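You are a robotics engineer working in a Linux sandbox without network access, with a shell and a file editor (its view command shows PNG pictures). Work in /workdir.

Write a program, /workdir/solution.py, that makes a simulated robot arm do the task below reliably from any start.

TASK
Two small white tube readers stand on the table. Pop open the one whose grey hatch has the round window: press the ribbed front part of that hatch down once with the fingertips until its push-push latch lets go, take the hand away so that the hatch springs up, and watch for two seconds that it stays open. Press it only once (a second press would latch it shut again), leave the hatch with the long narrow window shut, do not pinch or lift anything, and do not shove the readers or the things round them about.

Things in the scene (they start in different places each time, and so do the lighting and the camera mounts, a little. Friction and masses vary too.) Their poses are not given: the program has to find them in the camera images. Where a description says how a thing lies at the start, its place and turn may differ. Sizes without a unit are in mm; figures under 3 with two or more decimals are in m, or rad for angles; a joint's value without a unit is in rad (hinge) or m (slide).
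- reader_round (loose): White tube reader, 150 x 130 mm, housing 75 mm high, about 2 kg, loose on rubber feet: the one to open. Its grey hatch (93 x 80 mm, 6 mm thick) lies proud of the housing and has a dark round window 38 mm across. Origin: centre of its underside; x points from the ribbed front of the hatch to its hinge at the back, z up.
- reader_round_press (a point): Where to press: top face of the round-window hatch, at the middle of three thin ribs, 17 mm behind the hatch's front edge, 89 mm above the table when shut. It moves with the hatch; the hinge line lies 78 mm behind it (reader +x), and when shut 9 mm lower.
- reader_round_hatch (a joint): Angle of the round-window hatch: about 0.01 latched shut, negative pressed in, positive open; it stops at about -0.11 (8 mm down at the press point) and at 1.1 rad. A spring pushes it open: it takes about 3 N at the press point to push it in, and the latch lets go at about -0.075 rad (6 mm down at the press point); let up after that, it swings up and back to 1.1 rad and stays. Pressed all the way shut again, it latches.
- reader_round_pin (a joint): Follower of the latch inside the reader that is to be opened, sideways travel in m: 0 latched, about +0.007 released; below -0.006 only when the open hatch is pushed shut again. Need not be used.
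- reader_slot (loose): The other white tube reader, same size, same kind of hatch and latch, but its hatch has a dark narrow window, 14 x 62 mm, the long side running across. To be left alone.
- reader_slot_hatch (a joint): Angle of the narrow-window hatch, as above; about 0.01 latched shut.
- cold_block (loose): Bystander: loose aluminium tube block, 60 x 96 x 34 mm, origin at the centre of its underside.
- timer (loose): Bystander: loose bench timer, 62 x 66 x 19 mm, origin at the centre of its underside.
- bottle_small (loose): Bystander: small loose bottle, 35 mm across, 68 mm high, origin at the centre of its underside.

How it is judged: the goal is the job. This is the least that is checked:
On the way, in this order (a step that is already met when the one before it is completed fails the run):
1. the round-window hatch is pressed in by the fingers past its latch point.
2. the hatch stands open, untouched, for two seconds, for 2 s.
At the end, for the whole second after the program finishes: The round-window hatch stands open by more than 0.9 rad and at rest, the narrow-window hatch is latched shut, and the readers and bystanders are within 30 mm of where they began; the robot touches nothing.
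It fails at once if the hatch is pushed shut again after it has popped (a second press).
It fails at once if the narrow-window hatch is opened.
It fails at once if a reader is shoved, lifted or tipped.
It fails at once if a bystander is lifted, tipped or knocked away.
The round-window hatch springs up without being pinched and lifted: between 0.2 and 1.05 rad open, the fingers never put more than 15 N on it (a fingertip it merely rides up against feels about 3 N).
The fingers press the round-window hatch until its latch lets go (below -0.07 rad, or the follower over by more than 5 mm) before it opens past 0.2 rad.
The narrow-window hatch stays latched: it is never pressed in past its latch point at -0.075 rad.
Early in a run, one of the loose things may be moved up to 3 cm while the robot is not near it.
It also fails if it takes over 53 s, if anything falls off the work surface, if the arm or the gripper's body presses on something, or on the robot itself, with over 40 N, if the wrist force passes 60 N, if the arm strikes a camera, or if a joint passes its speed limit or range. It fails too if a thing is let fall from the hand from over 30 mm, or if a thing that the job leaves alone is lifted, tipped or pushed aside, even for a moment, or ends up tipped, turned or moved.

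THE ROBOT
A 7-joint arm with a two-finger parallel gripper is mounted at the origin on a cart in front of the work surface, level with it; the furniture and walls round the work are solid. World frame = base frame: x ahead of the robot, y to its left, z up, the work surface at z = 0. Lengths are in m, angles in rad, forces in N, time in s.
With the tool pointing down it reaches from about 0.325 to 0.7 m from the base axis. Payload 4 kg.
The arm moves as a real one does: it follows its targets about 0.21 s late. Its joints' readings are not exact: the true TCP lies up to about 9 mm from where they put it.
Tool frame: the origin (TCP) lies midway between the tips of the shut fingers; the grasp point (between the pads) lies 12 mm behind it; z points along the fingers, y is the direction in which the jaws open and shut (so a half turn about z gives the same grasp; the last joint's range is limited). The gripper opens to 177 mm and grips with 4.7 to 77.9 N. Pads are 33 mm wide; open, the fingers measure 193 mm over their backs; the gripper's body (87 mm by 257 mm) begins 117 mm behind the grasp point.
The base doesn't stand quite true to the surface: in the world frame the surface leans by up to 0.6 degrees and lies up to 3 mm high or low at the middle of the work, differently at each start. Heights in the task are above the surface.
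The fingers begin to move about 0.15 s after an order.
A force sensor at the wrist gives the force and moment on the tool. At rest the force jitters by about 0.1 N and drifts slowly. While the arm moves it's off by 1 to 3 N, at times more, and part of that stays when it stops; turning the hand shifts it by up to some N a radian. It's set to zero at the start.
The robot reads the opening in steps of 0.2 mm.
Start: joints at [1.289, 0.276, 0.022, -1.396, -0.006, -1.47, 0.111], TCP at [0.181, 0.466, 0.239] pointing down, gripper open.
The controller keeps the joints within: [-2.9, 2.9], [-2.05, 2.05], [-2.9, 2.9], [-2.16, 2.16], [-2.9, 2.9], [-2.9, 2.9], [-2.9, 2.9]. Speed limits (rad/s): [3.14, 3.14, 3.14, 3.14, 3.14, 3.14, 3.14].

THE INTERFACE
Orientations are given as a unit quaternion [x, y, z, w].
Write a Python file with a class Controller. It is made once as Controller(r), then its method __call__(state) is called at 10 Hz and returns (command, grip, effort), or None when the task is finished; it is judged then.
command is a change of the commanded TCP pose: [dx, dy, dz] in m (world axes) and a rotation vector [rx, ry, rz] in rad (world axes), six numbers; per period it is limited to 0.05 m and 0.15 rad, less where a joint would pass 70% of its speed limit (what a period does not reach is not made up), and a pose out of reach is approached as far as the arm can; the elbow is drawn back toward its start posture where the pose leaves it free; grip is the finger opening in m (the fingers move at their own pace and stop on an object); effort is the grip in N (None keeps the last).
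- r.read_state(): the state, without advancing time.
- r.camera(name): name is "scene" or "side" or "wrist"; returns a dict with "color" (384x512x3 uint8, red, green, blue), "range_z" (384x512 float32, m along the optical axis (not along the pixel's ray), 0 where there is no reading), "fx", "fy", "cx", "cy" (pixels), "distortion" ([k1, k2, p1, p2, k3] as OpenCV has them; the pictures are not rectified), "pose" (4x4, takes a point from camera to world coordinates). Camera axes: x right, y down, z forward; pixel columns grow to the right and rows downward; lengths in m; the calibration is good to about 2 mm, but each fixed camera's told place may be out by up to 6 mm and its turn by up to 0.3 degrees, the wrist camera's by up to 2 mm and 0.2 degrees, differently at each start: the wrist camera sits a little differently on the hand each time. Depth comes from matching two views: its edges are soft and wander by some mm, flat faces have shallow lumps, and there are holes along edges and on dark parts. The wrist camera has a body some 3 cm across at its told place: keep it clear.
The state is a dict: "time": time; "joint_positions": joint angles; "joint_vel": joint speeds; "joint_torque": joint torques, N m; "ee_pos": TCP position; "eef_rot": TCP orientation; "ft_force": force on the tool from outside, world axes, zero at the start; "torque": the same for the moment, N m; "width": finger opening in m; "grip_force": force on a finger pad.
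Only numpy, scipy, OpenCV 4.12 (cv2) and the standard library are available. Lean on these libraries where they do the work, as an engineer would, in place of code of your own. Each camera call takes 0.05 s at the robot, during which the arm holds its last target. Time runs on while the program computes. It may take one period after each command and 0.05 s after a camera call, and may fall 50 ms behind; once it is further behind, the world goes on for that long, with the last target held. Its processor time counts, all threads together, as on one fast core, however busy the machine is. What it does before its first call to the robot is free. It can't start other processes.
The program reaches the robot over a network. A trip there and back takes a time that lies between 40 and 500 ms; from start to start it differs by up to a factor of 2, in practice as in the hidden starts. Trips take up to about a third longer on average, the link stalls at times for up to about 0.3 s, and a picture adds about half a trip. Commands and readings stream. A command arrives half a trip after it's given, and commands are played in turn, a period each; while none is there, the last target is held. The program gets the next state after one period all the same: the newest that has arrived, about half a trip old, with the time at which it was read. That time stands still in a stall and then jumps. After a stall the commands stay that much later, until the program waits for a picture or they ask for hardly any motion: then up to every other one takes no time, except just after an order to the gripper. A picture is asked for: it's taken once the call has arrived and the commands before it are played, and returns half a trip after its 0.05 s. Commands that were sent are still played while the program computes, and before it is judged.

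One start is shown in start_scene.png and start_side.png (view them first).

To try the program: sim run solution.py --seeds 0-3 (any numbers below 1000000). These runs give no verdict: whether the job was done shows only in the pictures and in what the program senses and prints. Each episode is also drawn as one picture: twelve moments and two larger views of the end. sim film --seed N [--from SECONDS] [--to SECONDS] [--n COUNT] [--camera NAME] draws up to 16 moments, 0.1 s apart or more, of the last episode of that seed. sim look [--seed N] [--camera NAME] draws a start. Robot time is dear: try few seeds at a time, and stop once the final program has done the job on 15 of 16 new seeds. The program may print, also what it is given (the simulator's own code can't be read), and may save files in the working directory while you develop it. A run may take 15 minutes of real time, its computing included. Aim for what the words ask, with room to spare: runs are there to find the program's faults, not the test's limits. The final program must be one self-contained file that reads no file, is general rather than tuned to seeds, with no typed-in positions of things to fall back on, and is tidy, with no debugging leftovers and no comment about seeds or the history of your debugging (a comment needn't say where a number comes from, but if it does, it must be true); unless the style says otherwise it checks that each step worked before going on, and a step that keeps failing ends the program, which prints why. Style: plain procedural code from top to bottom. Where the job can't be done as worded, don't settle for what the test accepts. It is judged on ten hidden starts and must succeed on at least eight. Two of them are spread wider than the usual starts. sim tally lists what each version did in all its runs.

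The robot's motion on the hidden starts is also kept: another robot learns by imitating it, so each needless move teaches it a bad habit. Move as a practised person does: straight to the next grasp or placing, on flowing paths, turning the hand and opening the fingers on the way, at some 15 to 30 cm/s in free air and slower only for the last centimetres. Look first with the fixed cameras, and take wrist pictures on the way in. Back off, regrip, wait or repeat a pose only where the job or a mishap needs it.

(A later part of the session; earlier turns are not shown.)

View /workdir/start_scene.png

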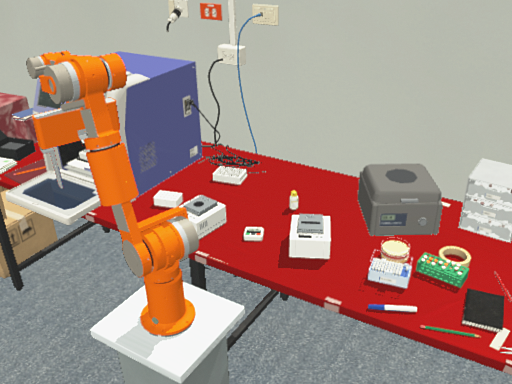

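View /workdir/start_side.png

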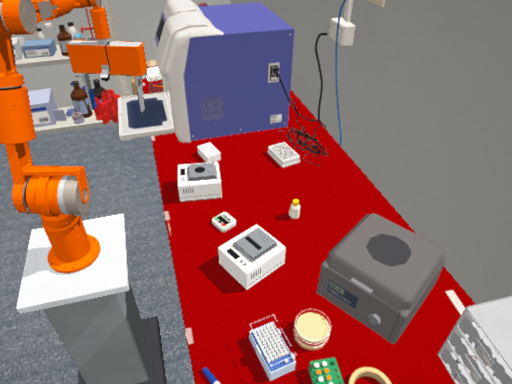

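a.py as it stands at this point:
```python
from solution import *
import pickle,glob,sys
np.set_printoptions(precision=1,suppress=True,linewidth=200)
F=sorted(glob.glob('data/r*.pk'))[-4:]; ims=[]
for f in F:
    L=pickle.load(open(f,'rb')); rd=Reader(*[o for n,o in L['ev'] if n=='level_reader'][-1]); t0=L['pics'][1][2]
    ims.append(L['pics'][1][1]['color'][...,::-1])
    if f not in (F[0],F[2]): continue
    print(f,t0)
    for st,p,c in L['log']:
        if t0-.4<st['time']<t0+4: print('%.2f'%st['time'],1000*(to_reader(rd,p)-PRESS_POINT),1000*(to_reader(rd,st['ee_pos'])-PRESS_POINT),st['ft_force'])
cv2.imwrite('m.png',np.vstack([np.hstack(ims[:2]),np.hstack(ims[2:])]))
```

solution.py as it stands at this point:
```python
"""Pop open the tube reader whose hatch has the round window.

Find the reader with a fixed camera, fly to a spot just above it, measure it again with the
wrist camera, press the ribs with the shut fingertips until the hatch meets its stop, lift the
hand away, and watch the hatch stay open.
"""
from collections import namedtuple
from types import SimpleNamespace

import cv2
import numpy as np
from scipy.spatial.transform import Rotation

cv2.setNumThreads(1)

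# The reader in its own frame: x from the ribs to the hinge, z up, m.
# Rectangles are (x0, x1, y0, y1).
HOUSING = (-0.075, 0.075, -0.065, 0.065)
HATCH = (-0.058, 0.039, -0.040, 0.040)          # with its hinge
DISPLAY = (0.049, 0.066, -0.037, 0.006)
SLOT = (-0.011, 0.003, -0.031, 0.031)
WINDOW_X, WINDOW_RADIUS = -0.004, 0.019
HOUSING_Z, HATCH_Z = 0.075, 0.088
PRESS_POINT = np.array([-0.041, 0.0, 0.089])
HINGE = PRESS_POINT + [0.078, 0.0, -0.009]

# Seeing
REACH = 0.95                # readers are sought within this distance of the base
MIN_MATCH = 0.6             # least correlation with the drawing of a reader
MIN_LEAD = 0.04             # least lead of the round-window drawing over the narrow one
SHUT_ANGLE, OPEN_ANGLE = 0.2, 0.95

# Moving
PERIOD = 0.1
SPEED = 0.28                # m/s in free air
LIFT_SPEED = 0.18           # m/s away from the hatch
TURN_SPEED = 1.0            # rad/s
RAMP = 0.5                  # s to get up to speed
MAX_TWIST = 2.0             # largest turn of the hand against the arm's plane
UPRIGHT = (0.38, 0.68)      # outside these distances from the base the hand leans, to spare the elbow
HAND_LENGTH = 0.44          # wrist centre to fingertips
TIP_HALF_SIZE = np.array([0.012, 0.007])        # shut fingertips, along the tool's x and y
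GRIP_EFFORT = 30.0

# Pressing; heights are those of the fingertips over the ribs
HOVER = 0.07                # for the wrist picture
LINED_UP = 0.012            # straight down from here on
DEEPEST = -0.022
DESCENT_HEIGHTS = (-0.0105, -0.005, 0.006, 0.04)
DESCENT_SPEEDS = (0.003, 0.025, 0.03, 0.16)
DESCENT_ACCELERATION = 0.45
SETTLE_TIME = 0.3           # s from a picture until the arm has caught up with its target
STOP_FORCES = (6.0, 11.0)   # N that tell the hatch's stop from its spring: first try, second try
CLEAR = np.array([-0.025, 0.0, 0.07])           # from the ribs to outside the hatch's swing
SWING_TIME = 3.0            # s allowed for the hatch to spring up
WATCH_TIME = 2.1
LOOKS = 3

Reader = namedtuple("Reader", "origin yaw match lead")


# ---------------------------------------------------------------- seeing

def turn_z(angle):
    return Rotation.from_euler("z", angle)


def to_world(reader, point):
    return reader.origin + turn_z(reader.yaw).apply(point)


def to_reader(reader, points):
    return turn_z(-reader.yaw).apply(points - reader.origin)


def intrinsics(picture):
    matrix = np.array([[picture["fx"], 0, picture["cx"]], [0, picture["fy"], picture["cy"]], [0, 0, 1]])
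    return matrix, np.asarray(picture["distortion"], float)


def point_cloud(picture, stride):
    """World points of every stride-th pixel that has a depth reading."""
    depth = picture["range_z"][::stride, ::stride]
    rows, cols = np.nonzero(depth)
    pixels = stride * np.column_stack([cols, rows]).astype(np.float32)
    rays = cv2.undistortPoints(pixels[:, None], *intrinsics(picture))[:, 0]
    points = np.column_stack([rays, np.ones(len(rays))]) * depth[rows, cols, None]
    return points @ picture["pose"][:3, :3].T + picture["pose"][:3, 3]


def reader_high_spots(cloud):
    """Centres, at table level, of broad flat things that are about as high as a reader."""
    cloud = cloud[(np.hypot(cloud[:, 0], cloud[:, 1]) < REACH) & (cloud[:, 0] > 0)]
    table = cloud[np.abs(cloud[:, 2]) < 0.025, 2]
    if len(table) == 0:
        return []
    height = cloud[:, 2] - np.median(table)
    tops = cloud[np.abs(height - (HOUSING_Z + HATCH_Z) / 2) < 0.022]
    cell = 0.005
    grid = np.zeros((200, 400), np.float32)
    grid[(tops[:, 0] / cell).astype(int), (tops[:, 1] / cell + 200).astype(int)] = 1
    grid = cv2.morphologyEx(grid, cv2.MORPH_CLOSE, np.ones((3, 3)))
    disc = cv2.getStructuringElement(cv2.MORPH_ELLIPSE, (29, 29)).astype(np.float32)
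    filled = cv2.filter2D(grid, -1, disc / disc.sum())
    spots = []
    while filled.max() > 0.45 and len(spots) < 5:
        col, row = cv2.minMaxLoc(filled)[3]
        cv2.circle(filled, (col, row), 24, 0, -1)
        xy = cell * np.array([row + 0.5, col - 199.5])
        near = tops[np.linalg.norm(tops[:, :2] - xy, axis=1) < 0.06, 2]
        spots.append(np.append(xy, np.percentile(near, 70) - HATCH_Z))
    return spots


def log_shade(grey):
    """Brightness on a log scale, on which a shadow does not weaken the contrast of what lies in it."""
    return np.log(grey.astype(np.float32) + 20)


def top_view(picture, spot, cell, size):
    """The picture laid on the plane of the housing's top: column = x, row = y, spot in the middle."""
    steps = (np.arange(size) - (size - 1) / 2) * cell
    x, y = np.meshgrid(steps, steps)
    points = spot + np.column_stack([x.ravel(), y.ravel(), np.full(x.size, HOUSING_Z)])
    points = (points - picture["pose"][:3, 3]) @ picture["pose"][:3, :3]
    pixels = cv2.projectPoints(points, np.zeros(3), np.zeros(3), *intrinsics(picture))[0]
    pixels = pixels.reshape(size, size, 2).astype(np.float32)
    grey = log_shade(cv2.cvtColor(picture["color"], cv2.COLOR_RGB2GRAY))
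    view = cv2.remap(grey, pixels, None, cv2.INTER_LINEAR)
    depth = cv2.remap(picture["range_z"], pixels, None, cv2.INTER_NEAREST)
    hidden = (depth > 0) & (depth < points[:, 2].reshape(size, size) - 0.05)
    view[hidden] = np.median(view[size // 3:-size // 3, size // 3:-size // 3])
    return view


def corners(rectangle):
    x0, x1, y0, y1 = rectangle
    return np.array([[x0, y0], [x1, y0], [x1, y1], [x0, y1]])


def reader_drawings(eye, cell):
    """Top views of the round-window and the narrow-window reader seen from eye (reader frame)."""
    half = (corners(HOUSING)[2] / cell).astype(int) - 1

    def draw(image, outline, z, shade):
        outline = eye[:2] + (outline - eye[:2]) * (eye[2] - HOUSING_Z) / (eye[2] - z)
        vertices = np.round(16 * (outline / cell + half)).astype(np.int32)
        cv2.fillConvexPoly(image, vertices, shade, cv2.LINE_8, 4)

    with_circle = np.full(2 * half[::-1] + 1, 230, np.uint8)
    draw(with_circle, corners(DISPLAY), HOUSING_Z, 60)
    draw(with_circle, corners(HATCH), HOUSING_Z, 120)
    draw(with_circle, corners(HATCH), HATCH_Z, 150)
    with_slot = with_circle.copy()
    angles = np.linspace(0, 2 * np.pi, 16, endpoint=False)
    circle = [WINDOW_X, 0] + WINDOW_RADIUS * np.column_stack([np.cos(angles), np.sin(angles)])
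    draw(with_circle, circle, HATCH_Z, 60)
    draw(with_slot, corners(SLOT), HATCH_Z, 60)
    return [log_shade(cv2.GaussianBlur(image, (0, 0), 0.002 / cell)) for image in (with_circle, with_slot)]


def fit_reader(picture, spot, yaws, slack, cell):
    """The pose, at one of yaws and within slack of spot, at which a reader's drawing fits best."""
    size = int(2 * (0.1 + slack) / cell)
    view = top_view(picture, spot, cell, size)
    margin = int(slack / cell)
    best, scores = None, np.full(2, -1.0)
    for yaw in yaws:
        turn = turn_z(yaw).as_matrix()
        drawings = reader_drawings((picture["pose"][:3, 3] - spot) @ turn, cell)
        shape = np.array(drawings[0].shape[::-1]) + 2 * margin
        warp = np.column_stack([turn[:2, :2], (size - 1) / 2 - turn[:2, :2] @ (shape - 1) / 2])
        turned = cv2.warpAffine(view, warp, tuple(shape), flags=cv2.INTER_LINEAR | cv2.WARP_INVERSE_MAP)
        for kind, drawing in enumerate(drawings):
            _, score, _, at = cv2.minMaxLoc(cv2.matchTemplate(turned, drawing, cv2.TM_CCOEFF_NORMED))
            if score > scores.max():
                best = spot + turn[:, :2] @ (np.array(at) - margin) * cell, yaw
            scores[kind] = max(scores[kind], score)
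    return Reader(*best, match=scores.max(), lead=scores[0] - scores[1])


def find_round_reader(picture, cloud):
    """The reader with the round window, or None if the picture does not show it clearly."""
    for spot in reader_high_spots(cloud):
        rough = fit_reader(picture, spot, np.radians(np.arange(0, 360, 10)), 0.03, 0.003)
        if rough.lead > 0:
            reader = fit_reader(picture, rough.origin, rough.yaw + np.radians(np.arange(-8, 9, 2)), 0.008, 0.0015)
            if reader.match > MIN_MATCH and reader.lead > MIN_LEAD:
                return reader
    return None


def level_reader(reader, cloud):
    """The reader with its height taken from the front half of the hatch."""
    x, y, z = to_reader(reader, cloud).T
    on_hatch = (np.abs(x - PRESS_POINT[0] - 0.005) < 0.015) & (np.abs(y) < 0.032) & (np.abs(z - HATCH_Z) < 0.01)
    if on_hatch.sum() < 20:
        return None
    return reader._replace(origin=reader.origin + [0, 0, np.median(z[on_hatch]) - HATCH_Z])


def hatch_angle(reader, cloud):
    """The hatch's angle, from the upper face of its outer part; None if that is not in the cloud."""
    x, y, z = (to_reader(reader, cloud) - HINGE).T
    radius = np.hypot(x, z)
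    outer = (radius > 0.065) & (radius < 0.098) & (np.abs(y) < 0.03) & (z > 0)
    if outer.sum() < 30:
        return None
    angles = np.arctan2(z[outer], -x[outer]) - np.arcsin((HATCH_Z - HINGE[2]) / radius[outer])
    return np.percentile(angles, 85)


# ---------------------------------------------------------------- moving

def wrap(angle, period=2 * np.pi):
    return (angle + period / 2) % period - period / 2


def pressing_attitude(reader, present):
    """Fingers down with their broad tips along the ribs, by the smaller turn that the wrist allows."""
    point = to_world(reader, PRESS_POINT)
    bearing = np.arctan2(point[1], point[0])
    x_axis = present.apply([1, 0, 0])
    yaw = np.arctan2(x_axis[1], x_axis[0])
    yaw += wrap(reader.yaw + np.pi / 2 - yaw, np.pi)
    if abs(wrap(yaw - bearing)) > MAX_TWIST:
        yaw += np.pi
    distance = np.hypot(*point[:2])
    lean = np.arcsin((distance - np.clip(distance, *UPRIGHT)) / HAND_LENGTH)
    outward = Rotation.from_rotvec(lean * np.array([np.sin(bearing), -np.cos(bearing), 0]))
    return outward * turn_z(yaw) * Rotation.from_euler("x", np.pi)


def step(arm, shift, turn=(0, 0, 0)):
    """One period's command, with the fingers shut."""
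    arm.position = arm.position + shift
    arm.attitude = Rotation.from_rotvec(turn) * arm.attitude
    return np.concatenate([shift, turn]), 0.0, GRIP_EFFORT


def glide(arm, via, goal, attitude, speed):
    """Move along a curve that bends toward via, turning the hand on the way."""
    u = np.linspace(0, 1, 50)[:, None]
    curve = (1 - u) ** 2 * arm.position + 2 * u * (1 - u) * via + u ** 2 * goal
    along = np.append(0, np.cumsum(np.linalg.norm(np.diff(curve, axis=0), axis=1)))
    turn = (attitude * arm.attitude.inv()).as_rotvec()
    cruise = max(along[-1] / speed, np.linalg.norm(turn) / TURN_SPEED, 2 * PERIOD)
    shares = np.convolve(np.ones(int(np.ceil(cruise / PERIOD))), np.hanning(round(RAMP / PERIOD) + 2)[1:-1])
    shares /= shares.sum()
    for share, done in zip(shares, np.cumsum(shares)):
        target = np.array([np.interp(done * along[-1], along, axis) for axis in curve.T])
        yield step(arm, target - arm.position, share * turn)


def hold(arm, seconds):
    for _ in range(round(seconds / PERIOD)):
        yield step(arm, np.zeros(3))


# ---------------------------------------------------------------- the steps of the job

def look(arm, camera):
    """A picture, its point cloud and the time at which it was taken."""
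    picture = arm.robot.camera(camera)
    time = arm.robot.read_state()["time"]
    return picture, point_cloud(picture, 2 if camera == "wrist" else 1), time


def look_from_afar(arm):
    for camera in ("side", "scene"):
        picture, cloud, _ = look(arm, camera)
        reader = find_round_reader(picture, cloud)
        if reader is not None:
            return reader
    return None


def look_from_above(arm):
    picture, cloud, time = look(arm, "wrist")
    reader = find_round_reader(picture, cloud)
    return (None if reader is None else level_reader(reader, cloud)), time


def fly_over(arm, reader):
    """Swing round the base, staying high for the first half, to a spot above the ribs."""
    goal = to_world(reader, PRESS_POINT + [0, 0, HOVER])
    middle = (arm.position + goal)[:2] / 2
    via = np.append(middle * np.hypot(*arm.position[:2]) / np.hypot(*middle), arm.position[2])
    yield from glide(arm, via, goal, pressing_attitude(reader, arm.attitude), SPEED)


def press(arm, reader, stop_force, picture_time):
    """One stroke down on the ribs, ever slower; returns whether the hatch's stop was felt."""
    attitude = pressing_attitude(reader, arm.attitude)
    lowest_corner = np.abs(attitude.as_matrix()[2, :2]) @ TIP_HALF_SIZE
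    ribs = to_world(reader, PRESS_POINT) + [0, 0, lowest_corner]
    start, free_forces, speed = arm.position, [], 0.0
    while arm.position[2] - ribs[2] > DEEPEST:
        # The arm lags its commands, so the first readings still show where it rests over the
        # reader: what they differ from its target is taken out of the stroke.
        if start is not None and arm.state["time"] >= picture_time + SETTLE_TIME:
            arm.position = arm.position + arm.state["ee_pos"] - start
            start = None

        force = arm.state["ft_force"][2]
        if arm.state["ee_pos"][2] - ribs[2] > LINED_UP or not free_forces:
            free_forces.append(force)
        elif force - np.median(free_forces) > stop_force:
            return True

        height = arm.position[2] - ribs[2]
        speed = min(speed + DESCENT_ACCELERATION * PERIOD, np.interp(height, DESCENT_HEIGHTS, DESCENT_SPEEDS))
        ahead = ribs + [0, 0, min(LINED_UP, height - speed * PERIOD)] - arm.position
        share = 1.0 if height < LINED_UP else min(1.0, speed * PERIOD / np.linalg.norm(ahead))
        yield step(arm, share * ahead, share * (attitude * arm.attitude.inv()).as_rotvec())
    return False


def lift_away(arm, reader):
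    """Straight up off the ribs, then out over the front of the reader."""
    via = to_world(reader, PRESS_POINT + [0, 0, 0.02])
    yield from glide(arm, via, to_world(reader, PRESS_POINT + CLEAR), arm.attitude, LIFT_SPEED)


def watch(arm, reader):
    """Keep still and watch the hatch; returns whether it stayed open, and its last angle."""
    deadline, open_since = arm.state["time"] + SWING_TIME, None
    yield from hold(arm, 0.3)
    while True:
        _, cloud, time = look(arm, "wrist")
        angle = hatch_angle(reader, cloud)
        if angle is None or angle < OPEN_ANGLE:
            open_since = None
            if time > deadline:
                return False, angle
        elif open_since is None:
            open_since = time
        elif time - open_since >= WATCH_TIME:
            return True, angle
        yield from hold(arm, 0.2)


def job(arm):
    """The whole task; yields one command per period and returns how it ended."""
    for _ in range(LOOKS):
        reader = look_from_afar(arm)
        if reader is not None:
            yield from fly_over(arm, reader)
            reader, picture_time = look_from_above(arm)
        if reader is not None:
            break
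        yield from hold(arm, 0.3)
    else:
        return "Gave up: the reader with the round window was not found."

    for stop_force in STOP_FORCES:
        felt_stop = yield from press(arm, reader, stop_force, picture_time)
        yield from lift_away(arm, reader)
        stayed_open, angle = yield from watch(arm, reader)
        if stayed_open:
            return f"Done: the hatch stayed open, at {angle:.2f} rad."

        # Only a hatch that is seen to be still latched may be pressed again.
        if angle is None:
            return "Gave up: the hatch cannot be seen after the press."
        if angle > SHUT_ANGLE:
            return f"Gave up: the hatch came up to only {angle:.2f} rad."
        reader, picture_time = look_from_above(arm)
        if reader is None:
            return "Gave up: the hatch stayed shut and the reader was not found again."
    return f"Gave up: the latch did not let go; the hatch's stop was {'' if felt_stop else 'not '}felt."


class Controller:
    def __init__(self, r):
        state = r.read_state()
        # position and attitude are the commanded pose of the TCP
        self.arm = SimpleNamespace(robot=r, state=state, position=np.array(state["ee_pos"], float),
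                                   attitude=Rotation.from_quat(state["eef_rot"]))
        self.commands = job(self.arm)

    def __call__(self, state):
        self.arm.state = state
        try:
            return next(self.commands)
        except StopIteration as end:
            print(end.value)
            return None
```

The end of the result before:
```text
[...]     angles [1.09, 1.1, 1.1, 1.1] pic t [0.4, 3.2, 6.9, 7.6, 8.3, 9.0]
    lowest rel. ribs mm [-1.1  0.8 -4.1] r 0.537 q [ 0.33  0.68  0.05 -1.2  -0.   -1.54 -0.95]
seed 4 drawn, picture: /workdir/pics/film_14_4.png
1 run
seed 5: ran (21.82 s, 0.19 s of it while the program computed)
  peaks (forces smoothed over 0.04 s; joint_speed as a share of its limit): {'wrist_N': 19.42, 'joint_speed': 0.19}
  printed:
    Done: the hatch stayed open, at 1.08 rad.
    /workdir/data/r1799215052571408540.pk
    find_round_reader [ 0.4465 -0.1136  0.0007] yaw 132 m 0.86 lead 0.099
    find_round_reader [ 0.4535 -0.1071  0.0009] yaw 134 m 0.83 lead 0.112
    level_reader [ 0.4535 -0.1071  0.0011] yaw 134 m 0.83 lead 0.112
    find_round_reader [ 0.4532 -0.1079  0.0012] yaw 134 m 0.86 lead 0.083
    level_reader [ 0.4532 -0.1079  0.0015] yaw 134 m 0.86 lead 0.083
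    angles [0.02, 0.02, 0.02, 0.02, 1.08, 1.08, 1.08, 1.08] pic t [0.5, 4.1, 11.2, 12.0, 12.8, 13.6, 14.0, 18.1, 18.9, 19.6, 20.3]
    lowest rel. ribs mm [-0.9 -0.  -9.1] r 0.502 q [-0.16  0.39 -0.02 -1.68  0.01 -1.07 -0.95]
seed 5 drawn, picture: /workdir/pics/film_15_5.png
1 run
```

```bash
cd /workdir; sed -i 's/np.array(\[0.012, 0.007\])        #/np.array([0.0165, 0.008])       #/' solution.py; cat solution.py; sim run solution.py --seeds 100-107
```

```text
"""Pop open the tube reader whose hatch has the round window.

Find the reader with a fixed camera, fly to a spot just above it, measure it again with the
wrist camera, press the ribs with the shut fingertips until the hatch meets its stop, lift the
hand away, and watch the hatch stay open.
"""
from collections import namedtuple
from types import SimpleNamespace

import cv2
import numpy as np
from scipy.spatial.transform import Rotation

cv2.setNumThreads(1)

# The reader in its own frame: x from the ribs to the hinge, z up, m.
# Rectangles are (x0, x1, y0, y1).
HOUSING = (-0.075, 0.075, -0.065, 0.065)
HATCH = (-0.058, 0.039, -0.040, 0.040)          # with its hinge
DISPLAY = (0.049, 0.066, -0.037, 0.006)
SLOT = (-0.011, 0.003, -0.031, 0.031)
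WINDOW_X, WINDOW_RADIUS = -0.004, 0.019
HOUSING_Z, HATCH_Z = 0.075, 0.088
PRESS_POINT = np.array([-0.041, 0.0, 0.089])
HINGE = PRESS_POINT + [0.078, 0.0, -0.009]

# Seeing
REACH = 0.95                # readers are sought within this distance of the base
MIN_MATCH = 0.6             # least correlation with the drawing of a reader
MIN_LEAD = 0.04             # least lead of the round-window drawing over the narrow one
SHUT_ANGLE, OPEN_ANGLE = 0.2, 0.95

# Moving
PERIOD = 0.1
SPEED = 0.28                # m/s in free air
LIFT_SPEED = 0.18           # m/s away from the hatch
TURN_SPEED = 1.0            # rad/s
RAMP = 0.5                  # s to get up to speed
MAX_TWIST = 2.0             # largest turn of the hand against the arm's plane
UPRIGHT = (0.38, 0.68)      # outside these distances from the base the hand leans, to spare the elbow
HAND_LENGTH = 0.44          # wrist centre to fingertips
TIP_HALF_SIZE = np.array([0.0165, 0.008])       # shut fingertips, along the tool's x and y
GRIP_EFFORT = 30.0

# Pressing; heights are those of the fingertips over the ribs
HOVER = 0.07                # for the wrist picture
LINED_UP = 0.012            # straight down from here on
DEEPEST = -0.022
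DESCENT_HEIGHTS = (-0.0105, -0.005, 0.006, 0.04)
DESCENT_SPEEDS = (0.003, 0.025, 0.03, 0.16)
DESCENT_ACCELERATION = 0.45
SETTLE_TIME = 0.3           # s from a picture until the arm has caught up with its target
STOP_FORCES = (6.0, 11.0)   # N that tell the hatch's stop from its spring: first try, second try
CLEAR = np.array([-0.025, 0.0, 0.07])           # from the ribs to outside the hatch's swing
SWING_TIME = 3.0            # s allowed for the hatch to spring up
WATCH_TIME = 2.1
LOOKS = 3

Reader = namedtuple("Reader", "origin yaw match lead")


# ---------------------------------------------------------------- seeing

def turn_z(angle):
    return Rotation.from_euler("z", angle)


def to_world(reader, point):
    return reader.origin + turn_z(reader.yaw).apply(point)


def to_reader(reader, points):
    return turn_z(-reader.yaw).apply(points - reader.origin)


def intrinsics(picture):
    matrix = np.array([[picture["fx"], 0, picture["cx"]], [0, picture["fy"], picture["cy"]], [0, 0, 1]])
    return matrix, np.asarray(picture["distortion"], float)


def point_cloud(picture, stride):
    """World points of every stride-th pixel that has a depth reading."""
    depth = picture["range_z"][::stride, ::stride]
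    rows, cols = np.nonzero(depth)
    pixels = stride * np.column_stack([cols, rows]).astype(np.float32)
    rays = cv2.undistortPoints(pixels[:, None], *intrinsics(picture))[:, 0]
    points = np.column_stack([rays, np.ones(len(rays))]) * depth[rows, cols, None]
    return points @ picture["pose"][:3, :3].T + picture["pose"][:3, 3]


def reader_high_spots(cloud):
    """Centres, at table level, of broad flat things that are about as high as a reader."""
    cloud = cloud[(np.hypot(cloud[:, 0], cloud[:, 1]) < REACH) & (cloud[:, 0] > 0)]
    table = cloud[np.abs(cloud[:, 2]) < 0.025, 2]
    if len(table) == 0:
        return []
    height = cloud[:, 2] - np.median(table)
    tops = cloud[np.abs(height - (HOUSING_Z + HATCH_Z) / 2) < 0.022]
    cell = 0.005
    grid = np.zeros((200, 400), np.float32)
    grid[(tops[:, 0] / cell).astype(int), (tops[:, 1] / cell + 200).astype(int)] = 1
    grid = cv2.morphologyEx(grid, cv2.MORPH_CLOSE, np.ones((3, 3)))
    disc = cv2.getStructuringElement(cv2.MORPH_ELLIPSE, (29, 29)).astype(np.float32)
    filled = cv2.filter2D(grid, -1, disc / disc.sum())
    spots = []
    while filled.max() > 0.45 and len(spots) < 5:
        col, row = cv2.minMaxLoc(filled)[3]
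        cv2.circle(filled, (col, row), 24, 0, -1)
        xy = cell * np.array([row + 0.5, col - 199.5])
        near = tops[np.linalg.norm(tops[:, :2] - xy, axis=1) < 0.06, 2]
        spots.append(np.append(xy, np.percentile(near, 70) - HATCH_Z))
    return spots


def log_shade(grey):
    """Brightness on a log scale, on which a shadow does not weaken the contrast of what lies in it."""
    return np.log(grey.astype(np.float32) + 20)


def top_view(picture, spot, cell, size):
    """The picture laid on the plane of the housing's top: column = x, row = y, spot in the middle."""
    steps = (np.arange(size) - (size - 1) / 2) * cell
    x, y = np.meshgrid(steps, steps)
    points = spot + np.column_stack([x.ravel(), y.ravel(), np.full(x.size, HOUSING_Z)])
    points = (points - picture["pose"][:3, 3]) @ picture["pose"][:3, :3]
    pixels = cv2.projectPoints(points, np.zeros(3), np.zeros(3), *intrinsics(picture))[0]
    pixels = pixels.reshape(size, size, 2).astype(np.float32)
    grey = log_shade(cv2.cvtColor(picture["color"], cv2.COLOR_RGB2GRAY))
    view = cv2.remap(grey, pixels, None, cv2.INTER_LINEAR)
    depth = cv2.remap(picture["range_z"], pixels, None, cv2.INTER_NEAREST)
    hidden = (depth > 0) & (depth < points[:, 2].reshape(size, size) - 0.05)
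    view[hidden] = np.median(view[size // 3:-size // 3, size // 3:-size // 3])
    return view


def corners(rectangle):
    x0, x1, y0, y1 = rectangle
    return np.array([[x0, y0], [x1, y0], [x1, y1], [x0, y1]])


def reader_drawings(eye, cell):
    """Top views of the round-window and the narrow-window reader seen from eye (reader frame)."""
    half = (corners(HOUSING)[2] / cell).astype(int) - 1

    def draw(image, outline, z, shade):
        outline = eye[:2] + (outline - eye[:2]) * (eye[2] - HOUSING_Z) / (eye[2] - z)
        vertices = np.round(16 * (outline / cell + half)).astype(np.int32)
        cv2.fillConvexPoly(image, vertices, shade, cv2.LINE_8, 4)

    with_circle = np.full(2 * half[::-1] + 1, 230, np.uint8)
    draw(with_circle, corners(DISPLAY), HOUSING_Z, 60)
    draw(with_circle, corners(HATCH), HOUSING_Z, 120)
    draw(with_circle, corners(HATCH), HATCH_Z, 150)
    with_slot = with_circle.copy()
    angles = np.linspace(0, 2 * np.pi, 16, endpoint=False)
    circle = [WINDOW_X, 0] + WINDOW_RADIUS * np.column_stack([np.cos(angles), np.sin(angles)])
    draw(with_circle, circle, HATCH_Z, 60)
    draw(with_slot, corners(SLOT), HATCH_Z, 60)
    return [log_shade(cv2.GaussianBlur(image, (0, 0), 0.002 / cell)) for image in (with_circle, with_slot)]


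def fit_reader(picture, spot, yaws, slack, cell):
    """The pose, at one of yaws and within slack of spot, at which a reader's drawing fits best."""
    size = int(2 * (0.1 + slack) / cell)
    view = top_view(picture, spot, cell, size)
    margin = int(slack / cell)
    best, scores = None, np.full(2, -1.0)
    for yaw in yaws:
        turn = turn_z(yaw).as_matrix()
        drawings = reader_drawings((picture["pose"][:3, 3] - spot) @ turn, cell)
        shape = np.array(drawings[0].shape[::-1]) + 2 * margin
        warp = np.column_stack([turn[:2, :2], (size - 1) / 2 - turn[:2, :2] @ (shape - 1) / 2])
        turned = cv2.warpAffine(view, warp, tuple(shape), flags=cv2.INTER_LINEAR | cv2.WARP_INVERSE_MAP)
        for kind, drawing in enumerate(drawings):
            _, score, _, at = cv2.minMaxLoc(cv2.matchTemplate(turned, drawing, cv2.TM_CCOEFF_NORMED))
            if score > scores.max():
                best = spot + turn[:, :2] @ (np.array(at) - margin) * cell, yaw
            scores[kind] = max(scores[kind], score)
    return Reader(*best, match=scores.max(), lead=scores[0] - scores[1])


def find_round_reader(picture, cloud):
    """The reader with the round window, or None if the picture does not show it clearly."""
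    for spot in reader_high_spots(cloud):
        rough = fit_reader(picture, spot, np.radians(np.arange(0, 360, 10)), 0.03, 0.003)
        if rough.lead > 0:
            reader = fit_reader(picture, rough.origin, rough.yaw + np.radians(np.arange(-8, 9, 2)), 0.008, 0.0015)
            if reader.match > MIN_MATCH and reader.lead > MIN_LEAD:
                return reader
    return None


def level_reader(reader, cloud):
    """The reader with its height taken from the front half of the hatch."""
    x, y, z = to_reader(reader, cloud).T
    on_hatch = (np.abs(x - PRESS_POINT[0] - 0.005) < 0.015) & (np.abs(y) < 0.032) & (np.abs(z - HATCH_Z) < 0.01)
    if on_hatch.sum() < 20:
        return None
    return reader._replace(origin=reader.origin + [0, 0, np.median(z[on_hatch]) - HATCH_Z])


def hatch_angle(reader, cloud):
    """The hatch's angle, from the upper face of its outer part; None if that is not in the cloud."""
    x, y, z = (to_reader(reader, cloud) - HINGE).T
    radius = np.hypot(x, z)
    outer = (radius > 0.065) & (radius < 0.098) & (np.abs(y) < 0.03) & (z > 0)
    if outer.sum() < 30:
        return None
    angles = np.arctan2(z[outer], -x[outer]) - np.arcsin((HATCH_Z - HINGE[2]) / radius[outer])
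    return np.percentile(angles, 85)


# ---------------------------------------------------------------- moving

def wrap(angle, period=2 * np.pi):
    return (angle + period / 2) % period - period / 2


def pressing_attitude(reader, present):
    """Fingers down with their broad tips along the ribs, by the smaller turn that the wrist allows."""
    point = to_world(reader, PRESS_POINT)
    bearing = np.arctan2(point[1], point[0])
    x_axis = present.apply([1, 0, 0])
    yaw = np.arctan2(x_axis[1], x_axis[0])
    yaw += wrap(reader.yaw + np.pi / 2 - yaw, np.pi)
    if abs(wrap(yaw - bearing)) > MAX_TWIST:
        yaw += np.pi
    distance = np.hypot(*point[:2])
    lean = np.arcsin((distance - np.clip(distance, *UPRIGHT)) / HAND_LENGTH)
    outward = Rotation.from_rotvec(lean * np.array([np.sin(bearing), -np.cos(bearing), 0]))
    return outward * turn_z(yaw) * Rotation.from_euler("x", np.pi)


def step(arm, shift, turn=(0, 0, 0)):
    """One period's command, with the fingers shut."""
    arm.position = arm.position + shift
    arm.attitude = Rotation.from_rotvec(turn) * arm.attitude
    return np.concatenate([shift, turn]), 0.0, GRIP_EFFORT


def glide(arm, via, goal, attitude, speed):
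    """Move along a curve that bends toward via, turning the hand on the way."""
    u = np.linspace(0, 1, 50)[:, None]
    curve = (1 - u) ** 2 * arm.position + 2 * u * (1 - u) * via + u ** 2 * goal
    along = np.append(0, np.cumsum(np.linalg.norm(np.diff(curve, axis=0), axis=1)))
    turn = (attitude * arm.attitude.inv()).as_rotvec()
    cruise = max(along[-1] / speed, np.linalg.norm(turn) / TURN_SPEED, 2 * PERIOD)
    shares = np.convolve(np.ones(int(np.ceil(cruise / PERIOD))), np.hanning(round(RAMP / PERIOD) + 2)[1:-1])
    shares /= shares.sum()
    for share, done in zip(shares, np.cumsum(shares)):
        target = np.array([np.interp(done * along[-1], along, axis) for axis in curve.T])
        yield step(arm, target - arm.position, share * turn)


def hold(arm, seconds):
    for _ in range(round(seconds / PERIOD)):
        yield step(arm, np.zeros(3))


# ---------------------------------------------------------------- the steps of the job

def look(arm, camera):
    """A picture, its point cloud and the time at which it was taken."""
    picture = arm.robot.camera(camera)
    time = arm.robot.read_state()["time"]
    return picture, point_cloud(picture, 2 if camera == "wrist" else 1), time


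def look_from_afar(arm):
    for camera in ("side", "scene"):
        picture, cloud, _ = look(arm, camera)
        reader = find_round_reader(picture, cloud)
        if reader is not None:
            return reader
    return None


def look_from_above(arm):
    picture, cloud, time = look(arm, "wrist")
    reader = find_round_reader(picture, cloud)
    return (None if reader is None else level_reader(reader, cloud)), time


def fly_over(arm, reader):
    """Swing round the base, staying high for the first half, to a spot above the ribs."""
    goal = to_world(reader, PRESS_POINT + [0, 0, HOVER])
    middle = (arm.position + goal)[:2] / 2
    via = np.append(middle * np.hypot(*arm.position[:2]) / np.hypot(*middle), arm.position[2])
    yield from glide(arm, via, goal, pressing_attitude(reader, arm.attitude), SPEED)


def press(arm, reader, stop_force, picture_time):
    """One stroke down on the ribs, ever slower; returns whether the hatch's stop was felt."""
    attitude = pressing_attitude(reader, arm.attitude)
    lowest_corner = np.abs(attitude.as_matrix()[2, :2]) @ TIP_HALF_SIZE
    ribs = to_world(reader, PRESS_POINT) + [0, 0, lowest_corner]
    start, free_forces, speed = arm.position, [], 0.0
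    while arm.position[2] - ribs[2] > DEEPEST:
        # The arm lags its commands, so the first readings still show where it rests over the
        # reader: what they differ from its target is taken out of the stroke.
        if start is not None and arm.state["time"] >= picture_time + SETTLE_TIME:
            arm.position = arm.position + arm.state["ee_pos"] - start
            start = None

        force = arm.state["ft_force"][2]
        if arm.state["ee_pos"][2] - ribs[2] > LINED_UP or not free_forces:
            free_forces.append(force)
        elif force - np.median(free_forces) > stop_force:
            return True

        height = arm.position[2] - ribs[2]
        speed = min(speed + DESCENT_ACCELERATION * PERIOD, np.interp(height, DESCENT_HEIGHTS, DESCENT_SPEEDS))
        ahead = ribs + [0, 0, min(LINED_UP, height - speed * PERIOD)] - arm.position
        share = 1.0 if height < LINED_UP else min(1.0, speed * PERIOD / np.linalg.norm(ahead))
        yield step(arm, share * ahead, share * (attitude * arm.attitude.inv()).as_rotvec())
    return False


def lift_away(arm, reader):
    """Straight up off the ribs, then out over the front of the reader."""
    via = to_world(reader, PRESS_POINT + [0, 0, 0.02])
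    yield from glide(arm, via, to_world(reader, PRESS_POINT + CLEAR), arm.attitude, LIFT_SPEED)


def watch(arm, reader):
    """Keep still and watch the hatch; returns whether it stayed open, and its last angle."""
    deadline, open_since = arm.state["time"] + SWING_TIME, None
    yield from hold(arm, 0.3)
    while True:
        _, cloud, time = look(arm, "wrist")
        angle = hatch_angle(reader, cloud)
        if angle is None or angle < OPEN_ANGLE:
            open_since = None
            if time > deadline:
                return False, angle
        elif open_since is None:
            open_since = time
        elif time - open_since >= WATCH_TIME:
            return True, angle
        yield from hold(arm, 0.2)


def job(arm):
    """The whole task; yields one command per period and returns how it ended."""
    for _ in range(LOOKS):
        reader = look_from_afar(arm)
        if reader is not None:
            yield from fly_over(arm, reader)
            reader, picture_time = look_from_above(arm)
        if reader is not None:
            break
        yield from hold(arm, 0.3)
    else:
        return "Gave up: the reader with the round window was not found."

    for stop_force in STOP_FORCES:
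        felt_stop = yield from press(arm, reader, stop_force, picture_time)
        yield from lift_away(arm, reader)
        stayed_open, angle = yield from watch(arm, reader)
        if stayed_open:
            return f"Done: the hatch stayed open, at {angle:.2f} rad."

        # Only a hatch that is seen to be still latched may be pressed again.
        if angle is None:
            return "Gave up: the hatch cannot be seen after the press."
        if angle > SHUT_ANGLE:
            return f"Gave up: the hatch came up to only {angle:.2f} rad."
        reader, picture_time = look_from_above(arm)
        if reader is None:
            return "Gave up: the hatch stayed shut and the reader was not found again."
    return f"Gave up: the latch did not let go; the hatch's stop was {'' if felt_stop else 'not '}felt."


class Controller:
    def __init__(self, r):
        state = r.read_state()
        # position and attitude are the commanded pose of the TCP
        self.arm = SimpleNamespace(robot=r, state=state, position=np.array(state["ee_pos"], float),
                                   attitude=Rotation.from_quat(state["eef_rot"]))
        self.commands = job(self.arm)

    def __call__(self, state):
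        self.arm.state = state
        try:
            return next(self.commands)
        except StopIteration as end:
            print(end.value)
            return None
seed 100: ran (10.87 s, 0.09 s of it while the program computed)
  peaks (forces smoothed over 0.04 s; joint_speed as a share of its limit): {'wrist_N': 19.56, 'joint_speed': 0.15}
  printed:
    Done: the hatch stayed open, at 1.10 rad.
seed 101: ran (10.84 s, 0.13 s of it while the program computed)
  peaks (forces smoothed over 0.04 s; joint_speed as a share of its limit): {'wrist_N': 20.97, 'joint_speed': 0.19}
  printed:
    Done: the hatch stayed open, at 1.08 rad.
seed 102: ran (10.23 s, 0.13 s of it while the program computed)
  peaks (forces smoothed over 0.04 s; joint_speed as a share of its limit): {'wrist_N': 22.73, 'joint_speed': 0.32}
  printed:
    Done: the hatch stayed open, at 1.09 rad.
seed 103: ran (11.72 s, 0.17 s of it while the program computed)
  peaks (forces smoothed over 0.04 s; joint_speed as a share of its limit): {'wrist_N': 23.97, 'joint_speed': 0.25}
  printed:
    Done: the hatch stayed open, at 1.09 rad.
seed 104: ran (10.31 s, 0.21 s of it while the program computed)
  peaks (forces smoothed over 0.04 s; joint_speed as a share of its limit): {'wrist_N': 21.61, 'joint_speed': 0.16}
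  printed:
    Done: the hatch stayed open, at 1.10 rad.
seed 105: ran (10.01 s, 0.17 s of it while the program computed)
  peaks (forces smoothed over 0.04 s; joint_speed as a share of its limit): {'wrist_N': 22.74, 'joint_speed': 0.14}
  printed:
    Done: the hatch stayed open, at 1.09 rad.
seed 106: ran (11.73 s, 0.12 s of it while the program computed)
  peaks (forces smoothed over 0.04 s; joint_speed as a share of its limit): {'wrist_N': 22.56, 'joint_speed': 0.21}
  printed:
    Done: the hatch stayed open, at 1.09 rad.
seed 107: ran (10.2 s, 0.07 s of it while the program computed)
  peaks (forces smoothed over 0.04 s; joint_speed as a share of its limit): {'wrist_N': 26.66, 'joint_speed': 0.15}
  printed:
    Done: the hatch stayed open, at 1.08 rad.
seed 100 drawn, picture: /workdir/pics/film_23_100.png
seed 101 drawn, picture: /workdir/pics/film_23_101.png
seed 102 drawn, picture: /workdir/pics/film_23_102.png
seed 103 drawn, picture: /workdir/pics/film_23_103.png
seed 104 drawn, picture: /workdir/pics/film_23_104.png
seed 105 drawn, picture: /workdir/pics/film_23_105.png
seed 106 drawn, picture: /workdir/pics/film_23_106.png
seed 107 drawn, picture: /workdir/pics/film_23_107.png
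8 run
```

```bash
cd /workdir; cat > a.py <<'E'
from solution import *
import pickle,glob
np.set_printoptions(precision=1,suppress=True,linewidth=200)
for f in sorted(glob.glob('data/r*.pk')):
    L=pickle.load(open(f,'rb')); rd=Reader(*[o for n,o in L['ev'] if n=='level_reader'][-1])
    F=np.array([st['ft_force'] for st,_,_ in L['log']]); i=F[:,2].argmax(); st=L['log'][i][0]
    c=min(p[2] for _,p,_ in L['log']); z0=to_world(rd,PRESS_POINT)[2]
    print('r %.2f'%np.hypot(*st['ee_pos'][:2]),F[i],'cmd %.1f meas %.1f k %.1f'%(1000*(c-z0),1000*(st['ee_pos'][2]-z0),F[i,2]/1000/(st['ee_pos'][2]-c)))
I=[cv2.resize(cv2.imread(f'pics/film_23_{s}.png')[675:],None,fx=.7,fy=.7,interpolation=3) for s in range(100,108)]
cv2.imwrite('m.png',np.vstack([np.hstack(I[i:i+2]) for i in range(0,8,2)]))
E
python3 a.py; sim tally
```

View /workdir/m.png

```text
r 0.66 [-3.  -1.6 18.1] cmd -12.4 meas -11.2 k 14.7
r 0.64 [-4.  1. 20.] cmd -12.6 meas -9.8 k 7.2
r 0.60 [-0.3 -0.7 18. ] cmd -13.1 meas -11.7 k 12.8
r 0.68 [-0.3  2.3 14.5] cmd -12.8 meas -9.1 k 4.0
r 0.67 [-6.9  2.7 22.7] cmd -10.2 meas -8.0 k 10.4
r 0.54 [-0.6  4.7 29.1] cmd -8.2 meas -4.1 k 7.1
r 0.50 [-0.3 -0.3 19.7] cmd -12.6 meas -9.1 k 5.7
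version 1, cap.py: 6 runs, on seeds 1-6; peak wrist force 0 N, highest fall 0 mm, largest shift of a thing to be left alone 0 mm
version 2, ex.py: 1 runs, on seeds 1; peak wrist force 2 N, highest fall 0 mm, largest shift of a thing to be left alone 0 mm
version 3, ex.py: 1 runs, on seeds 2; peak wrist force 18 N, highest fall 0 mm, largest shift of a thing to be left alone 0 mm
version 4, dev.py: 4 runs, on seeds 0-3; peak wrist force 20 N, highest fall 0 mm, largest shift of a thing to be left alone 0 mm
version 5, d1.py: 1 runs, on seeds 1; peak wrist force 23 N, highest fall 0 mm, largest shift of a thing to be left alone 0 mm
version 6, d2.py: 1 runs, on seeds 4; peak wrist force 29 N, highest fall 0 mm, largest shift of a thing to be left alone 0 mm
version 7, d3.py: 1 runs, on seeds 5; peak wrist force 19 N, highest fall 0 mm, largest shift of a thing to be left alone 0 mm
version 8, solution.py as it stands: 8 runs, on seeds 100-107; peak wrist force 27 N, highest fall 0 mm, largest shift of a thing to be left alone 0 mm
```

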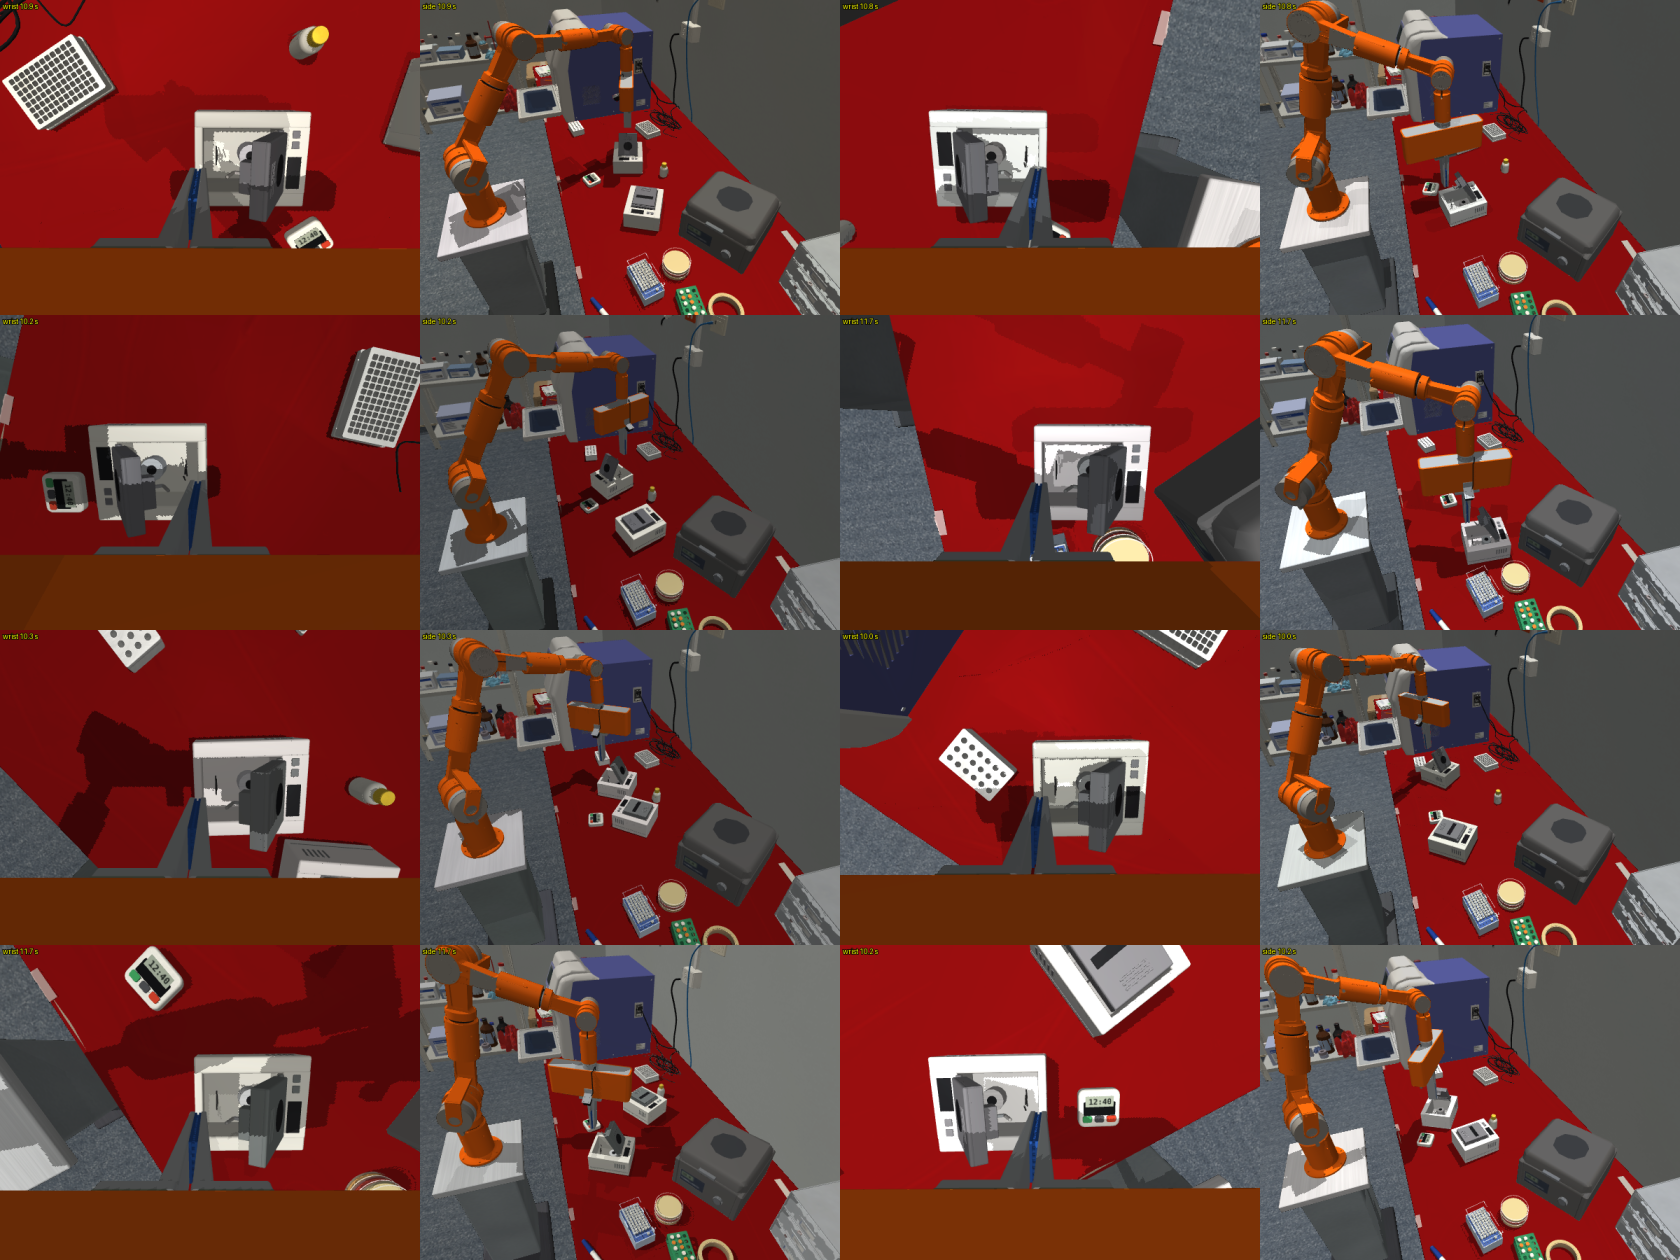

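```bash
cd /workdir; sim run solution.py --seeds 108-115 | grep -v drawn; sim tally | tail -1; python3 -c "
import cv2,glob,numpy as np
I=[cv2.resize(cv2.imread(glob.glob(f'pics/film_*_{s}.png')[0])[675:],None,fx=.7,fy=.7,interpolation=3) for s in range(108,116)]
cv2.imwrite('m.png',np.vstack([np.hstack(I[i:i+2]) for i in range(0,8,2)]))"
```

View /workdir/m.png

```text
seed 108: ran (10.57 s, 0.16 s of it while the program computed)
  peaks (forces smoothed over 0.04 s; joint_speed as a share of its limit): {'wrist_N': 23.21, 'joint_speed': 0.14}
  printed:
    Done: the hatch stayed open, at 1.10 rad.
seed 109: ran (12.12 s, 0.13 s of it while the program computed)
  peaks (forces smoothed over 0.04 s; joint_speed as a share of its limit): {'wrist_N': 22.65, 'joint_speed': 0.19}
  printed:
    Done: the hatch stayed open, at 1.08 rad.
seed 110: ran (10.76 s, 0.17 s of it while the program computed)
  peaks (forces smoothed over 0.04 s; joint_speed as a share of its limit): {'wrist_N': 17.46, 'joint_speed': 0.17}
  printed:
    Done: the hatch stayed open, at 1.09 rad.
seed 111: ran (10.6 s, 0.09 s of it while the program computed)
  peaks (forces smoothed over 0.04 s; joint_speed as a share of its limit): {'wrist_N': 10.18, 'joint_speed': 0.2}
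  printed:
    Done: the hatch stayed open, at 1.09 rad.
seed 112: ran (10.02 s, 0.16 s of it while the program computed)
  peaks (forces smoothed over 0.04 s; joint_speed as a share of its limit): {'wrist_N': 20.34, 'joint_speed': 0.2}
  printed:
    Done: the hatch stayed open, at 1.08 rad.
seed 113: ran (11.13 s, 0.18 s of it while the program computed)
  peaks (forces smoothed over 0.04 s; joint_speed as a share of its limit): {'wrist_N': 20.64, 'joint_speed': 0.17}
  printed:
    Done: the hatch stayed open, at 1.07 rad.
seed 114: ran (10.84 s, 0.12 s of it while the program computed)
  peaks (forces smoothed over 0.04 s; joint_speed as a share of its limit): {'wrist_N': 17.1, 'joint_speed': 0.28}
  printed:
    Done: the hatch stayed open, at 1.09 rad.
seed 115: ran (11.27 s, 0.14 s of it while the program computed)
  peaks (forces smoothed over 0.04 s; joint_speed as a share of its limit): {'wrist_N': 22.34, 'joint_speed': 0.21}
  printed:
    Done: the hatch stayed open, at 1.08 rad.
8 run
version 8, solution.py as it stands: 16 runs, on seeds 100-115; peak wrist force 27 N, highest fall 0 mm, largest shift of a thing to be left alone 0 mm
```

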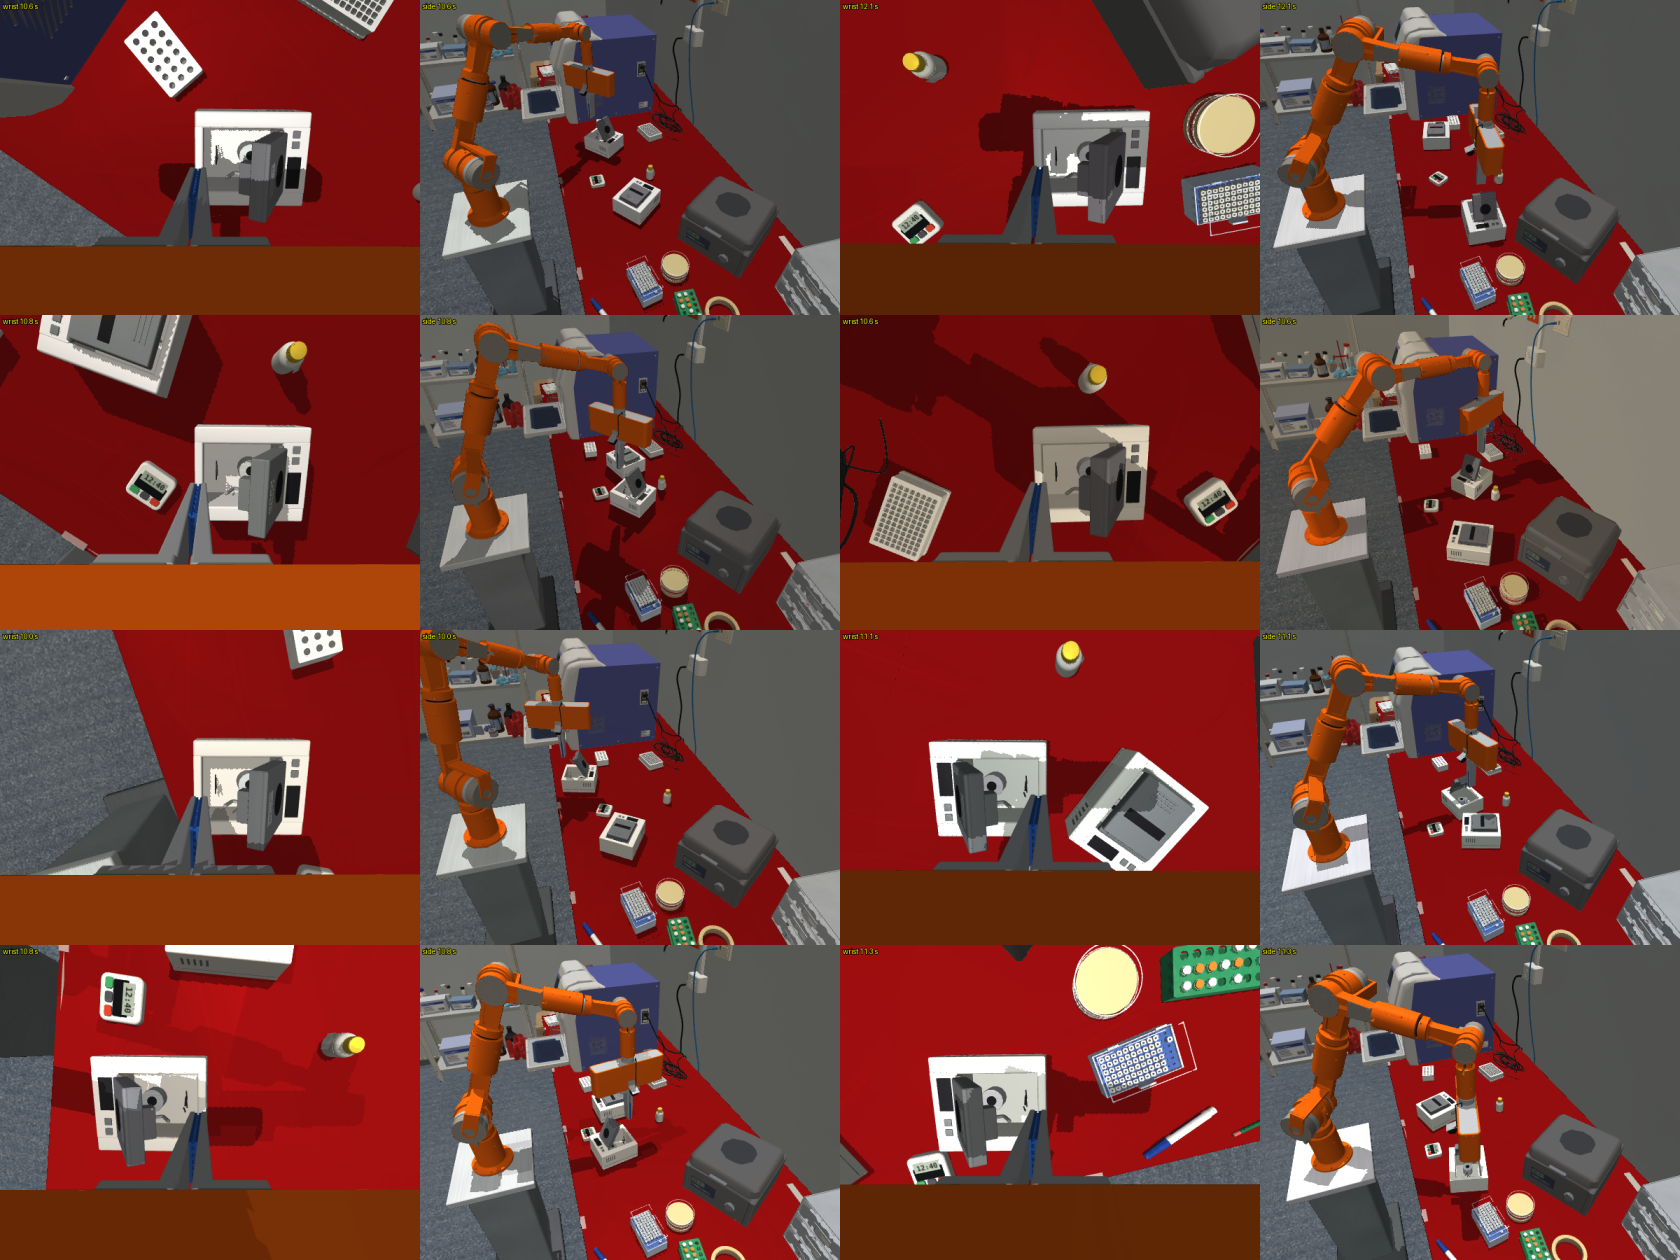

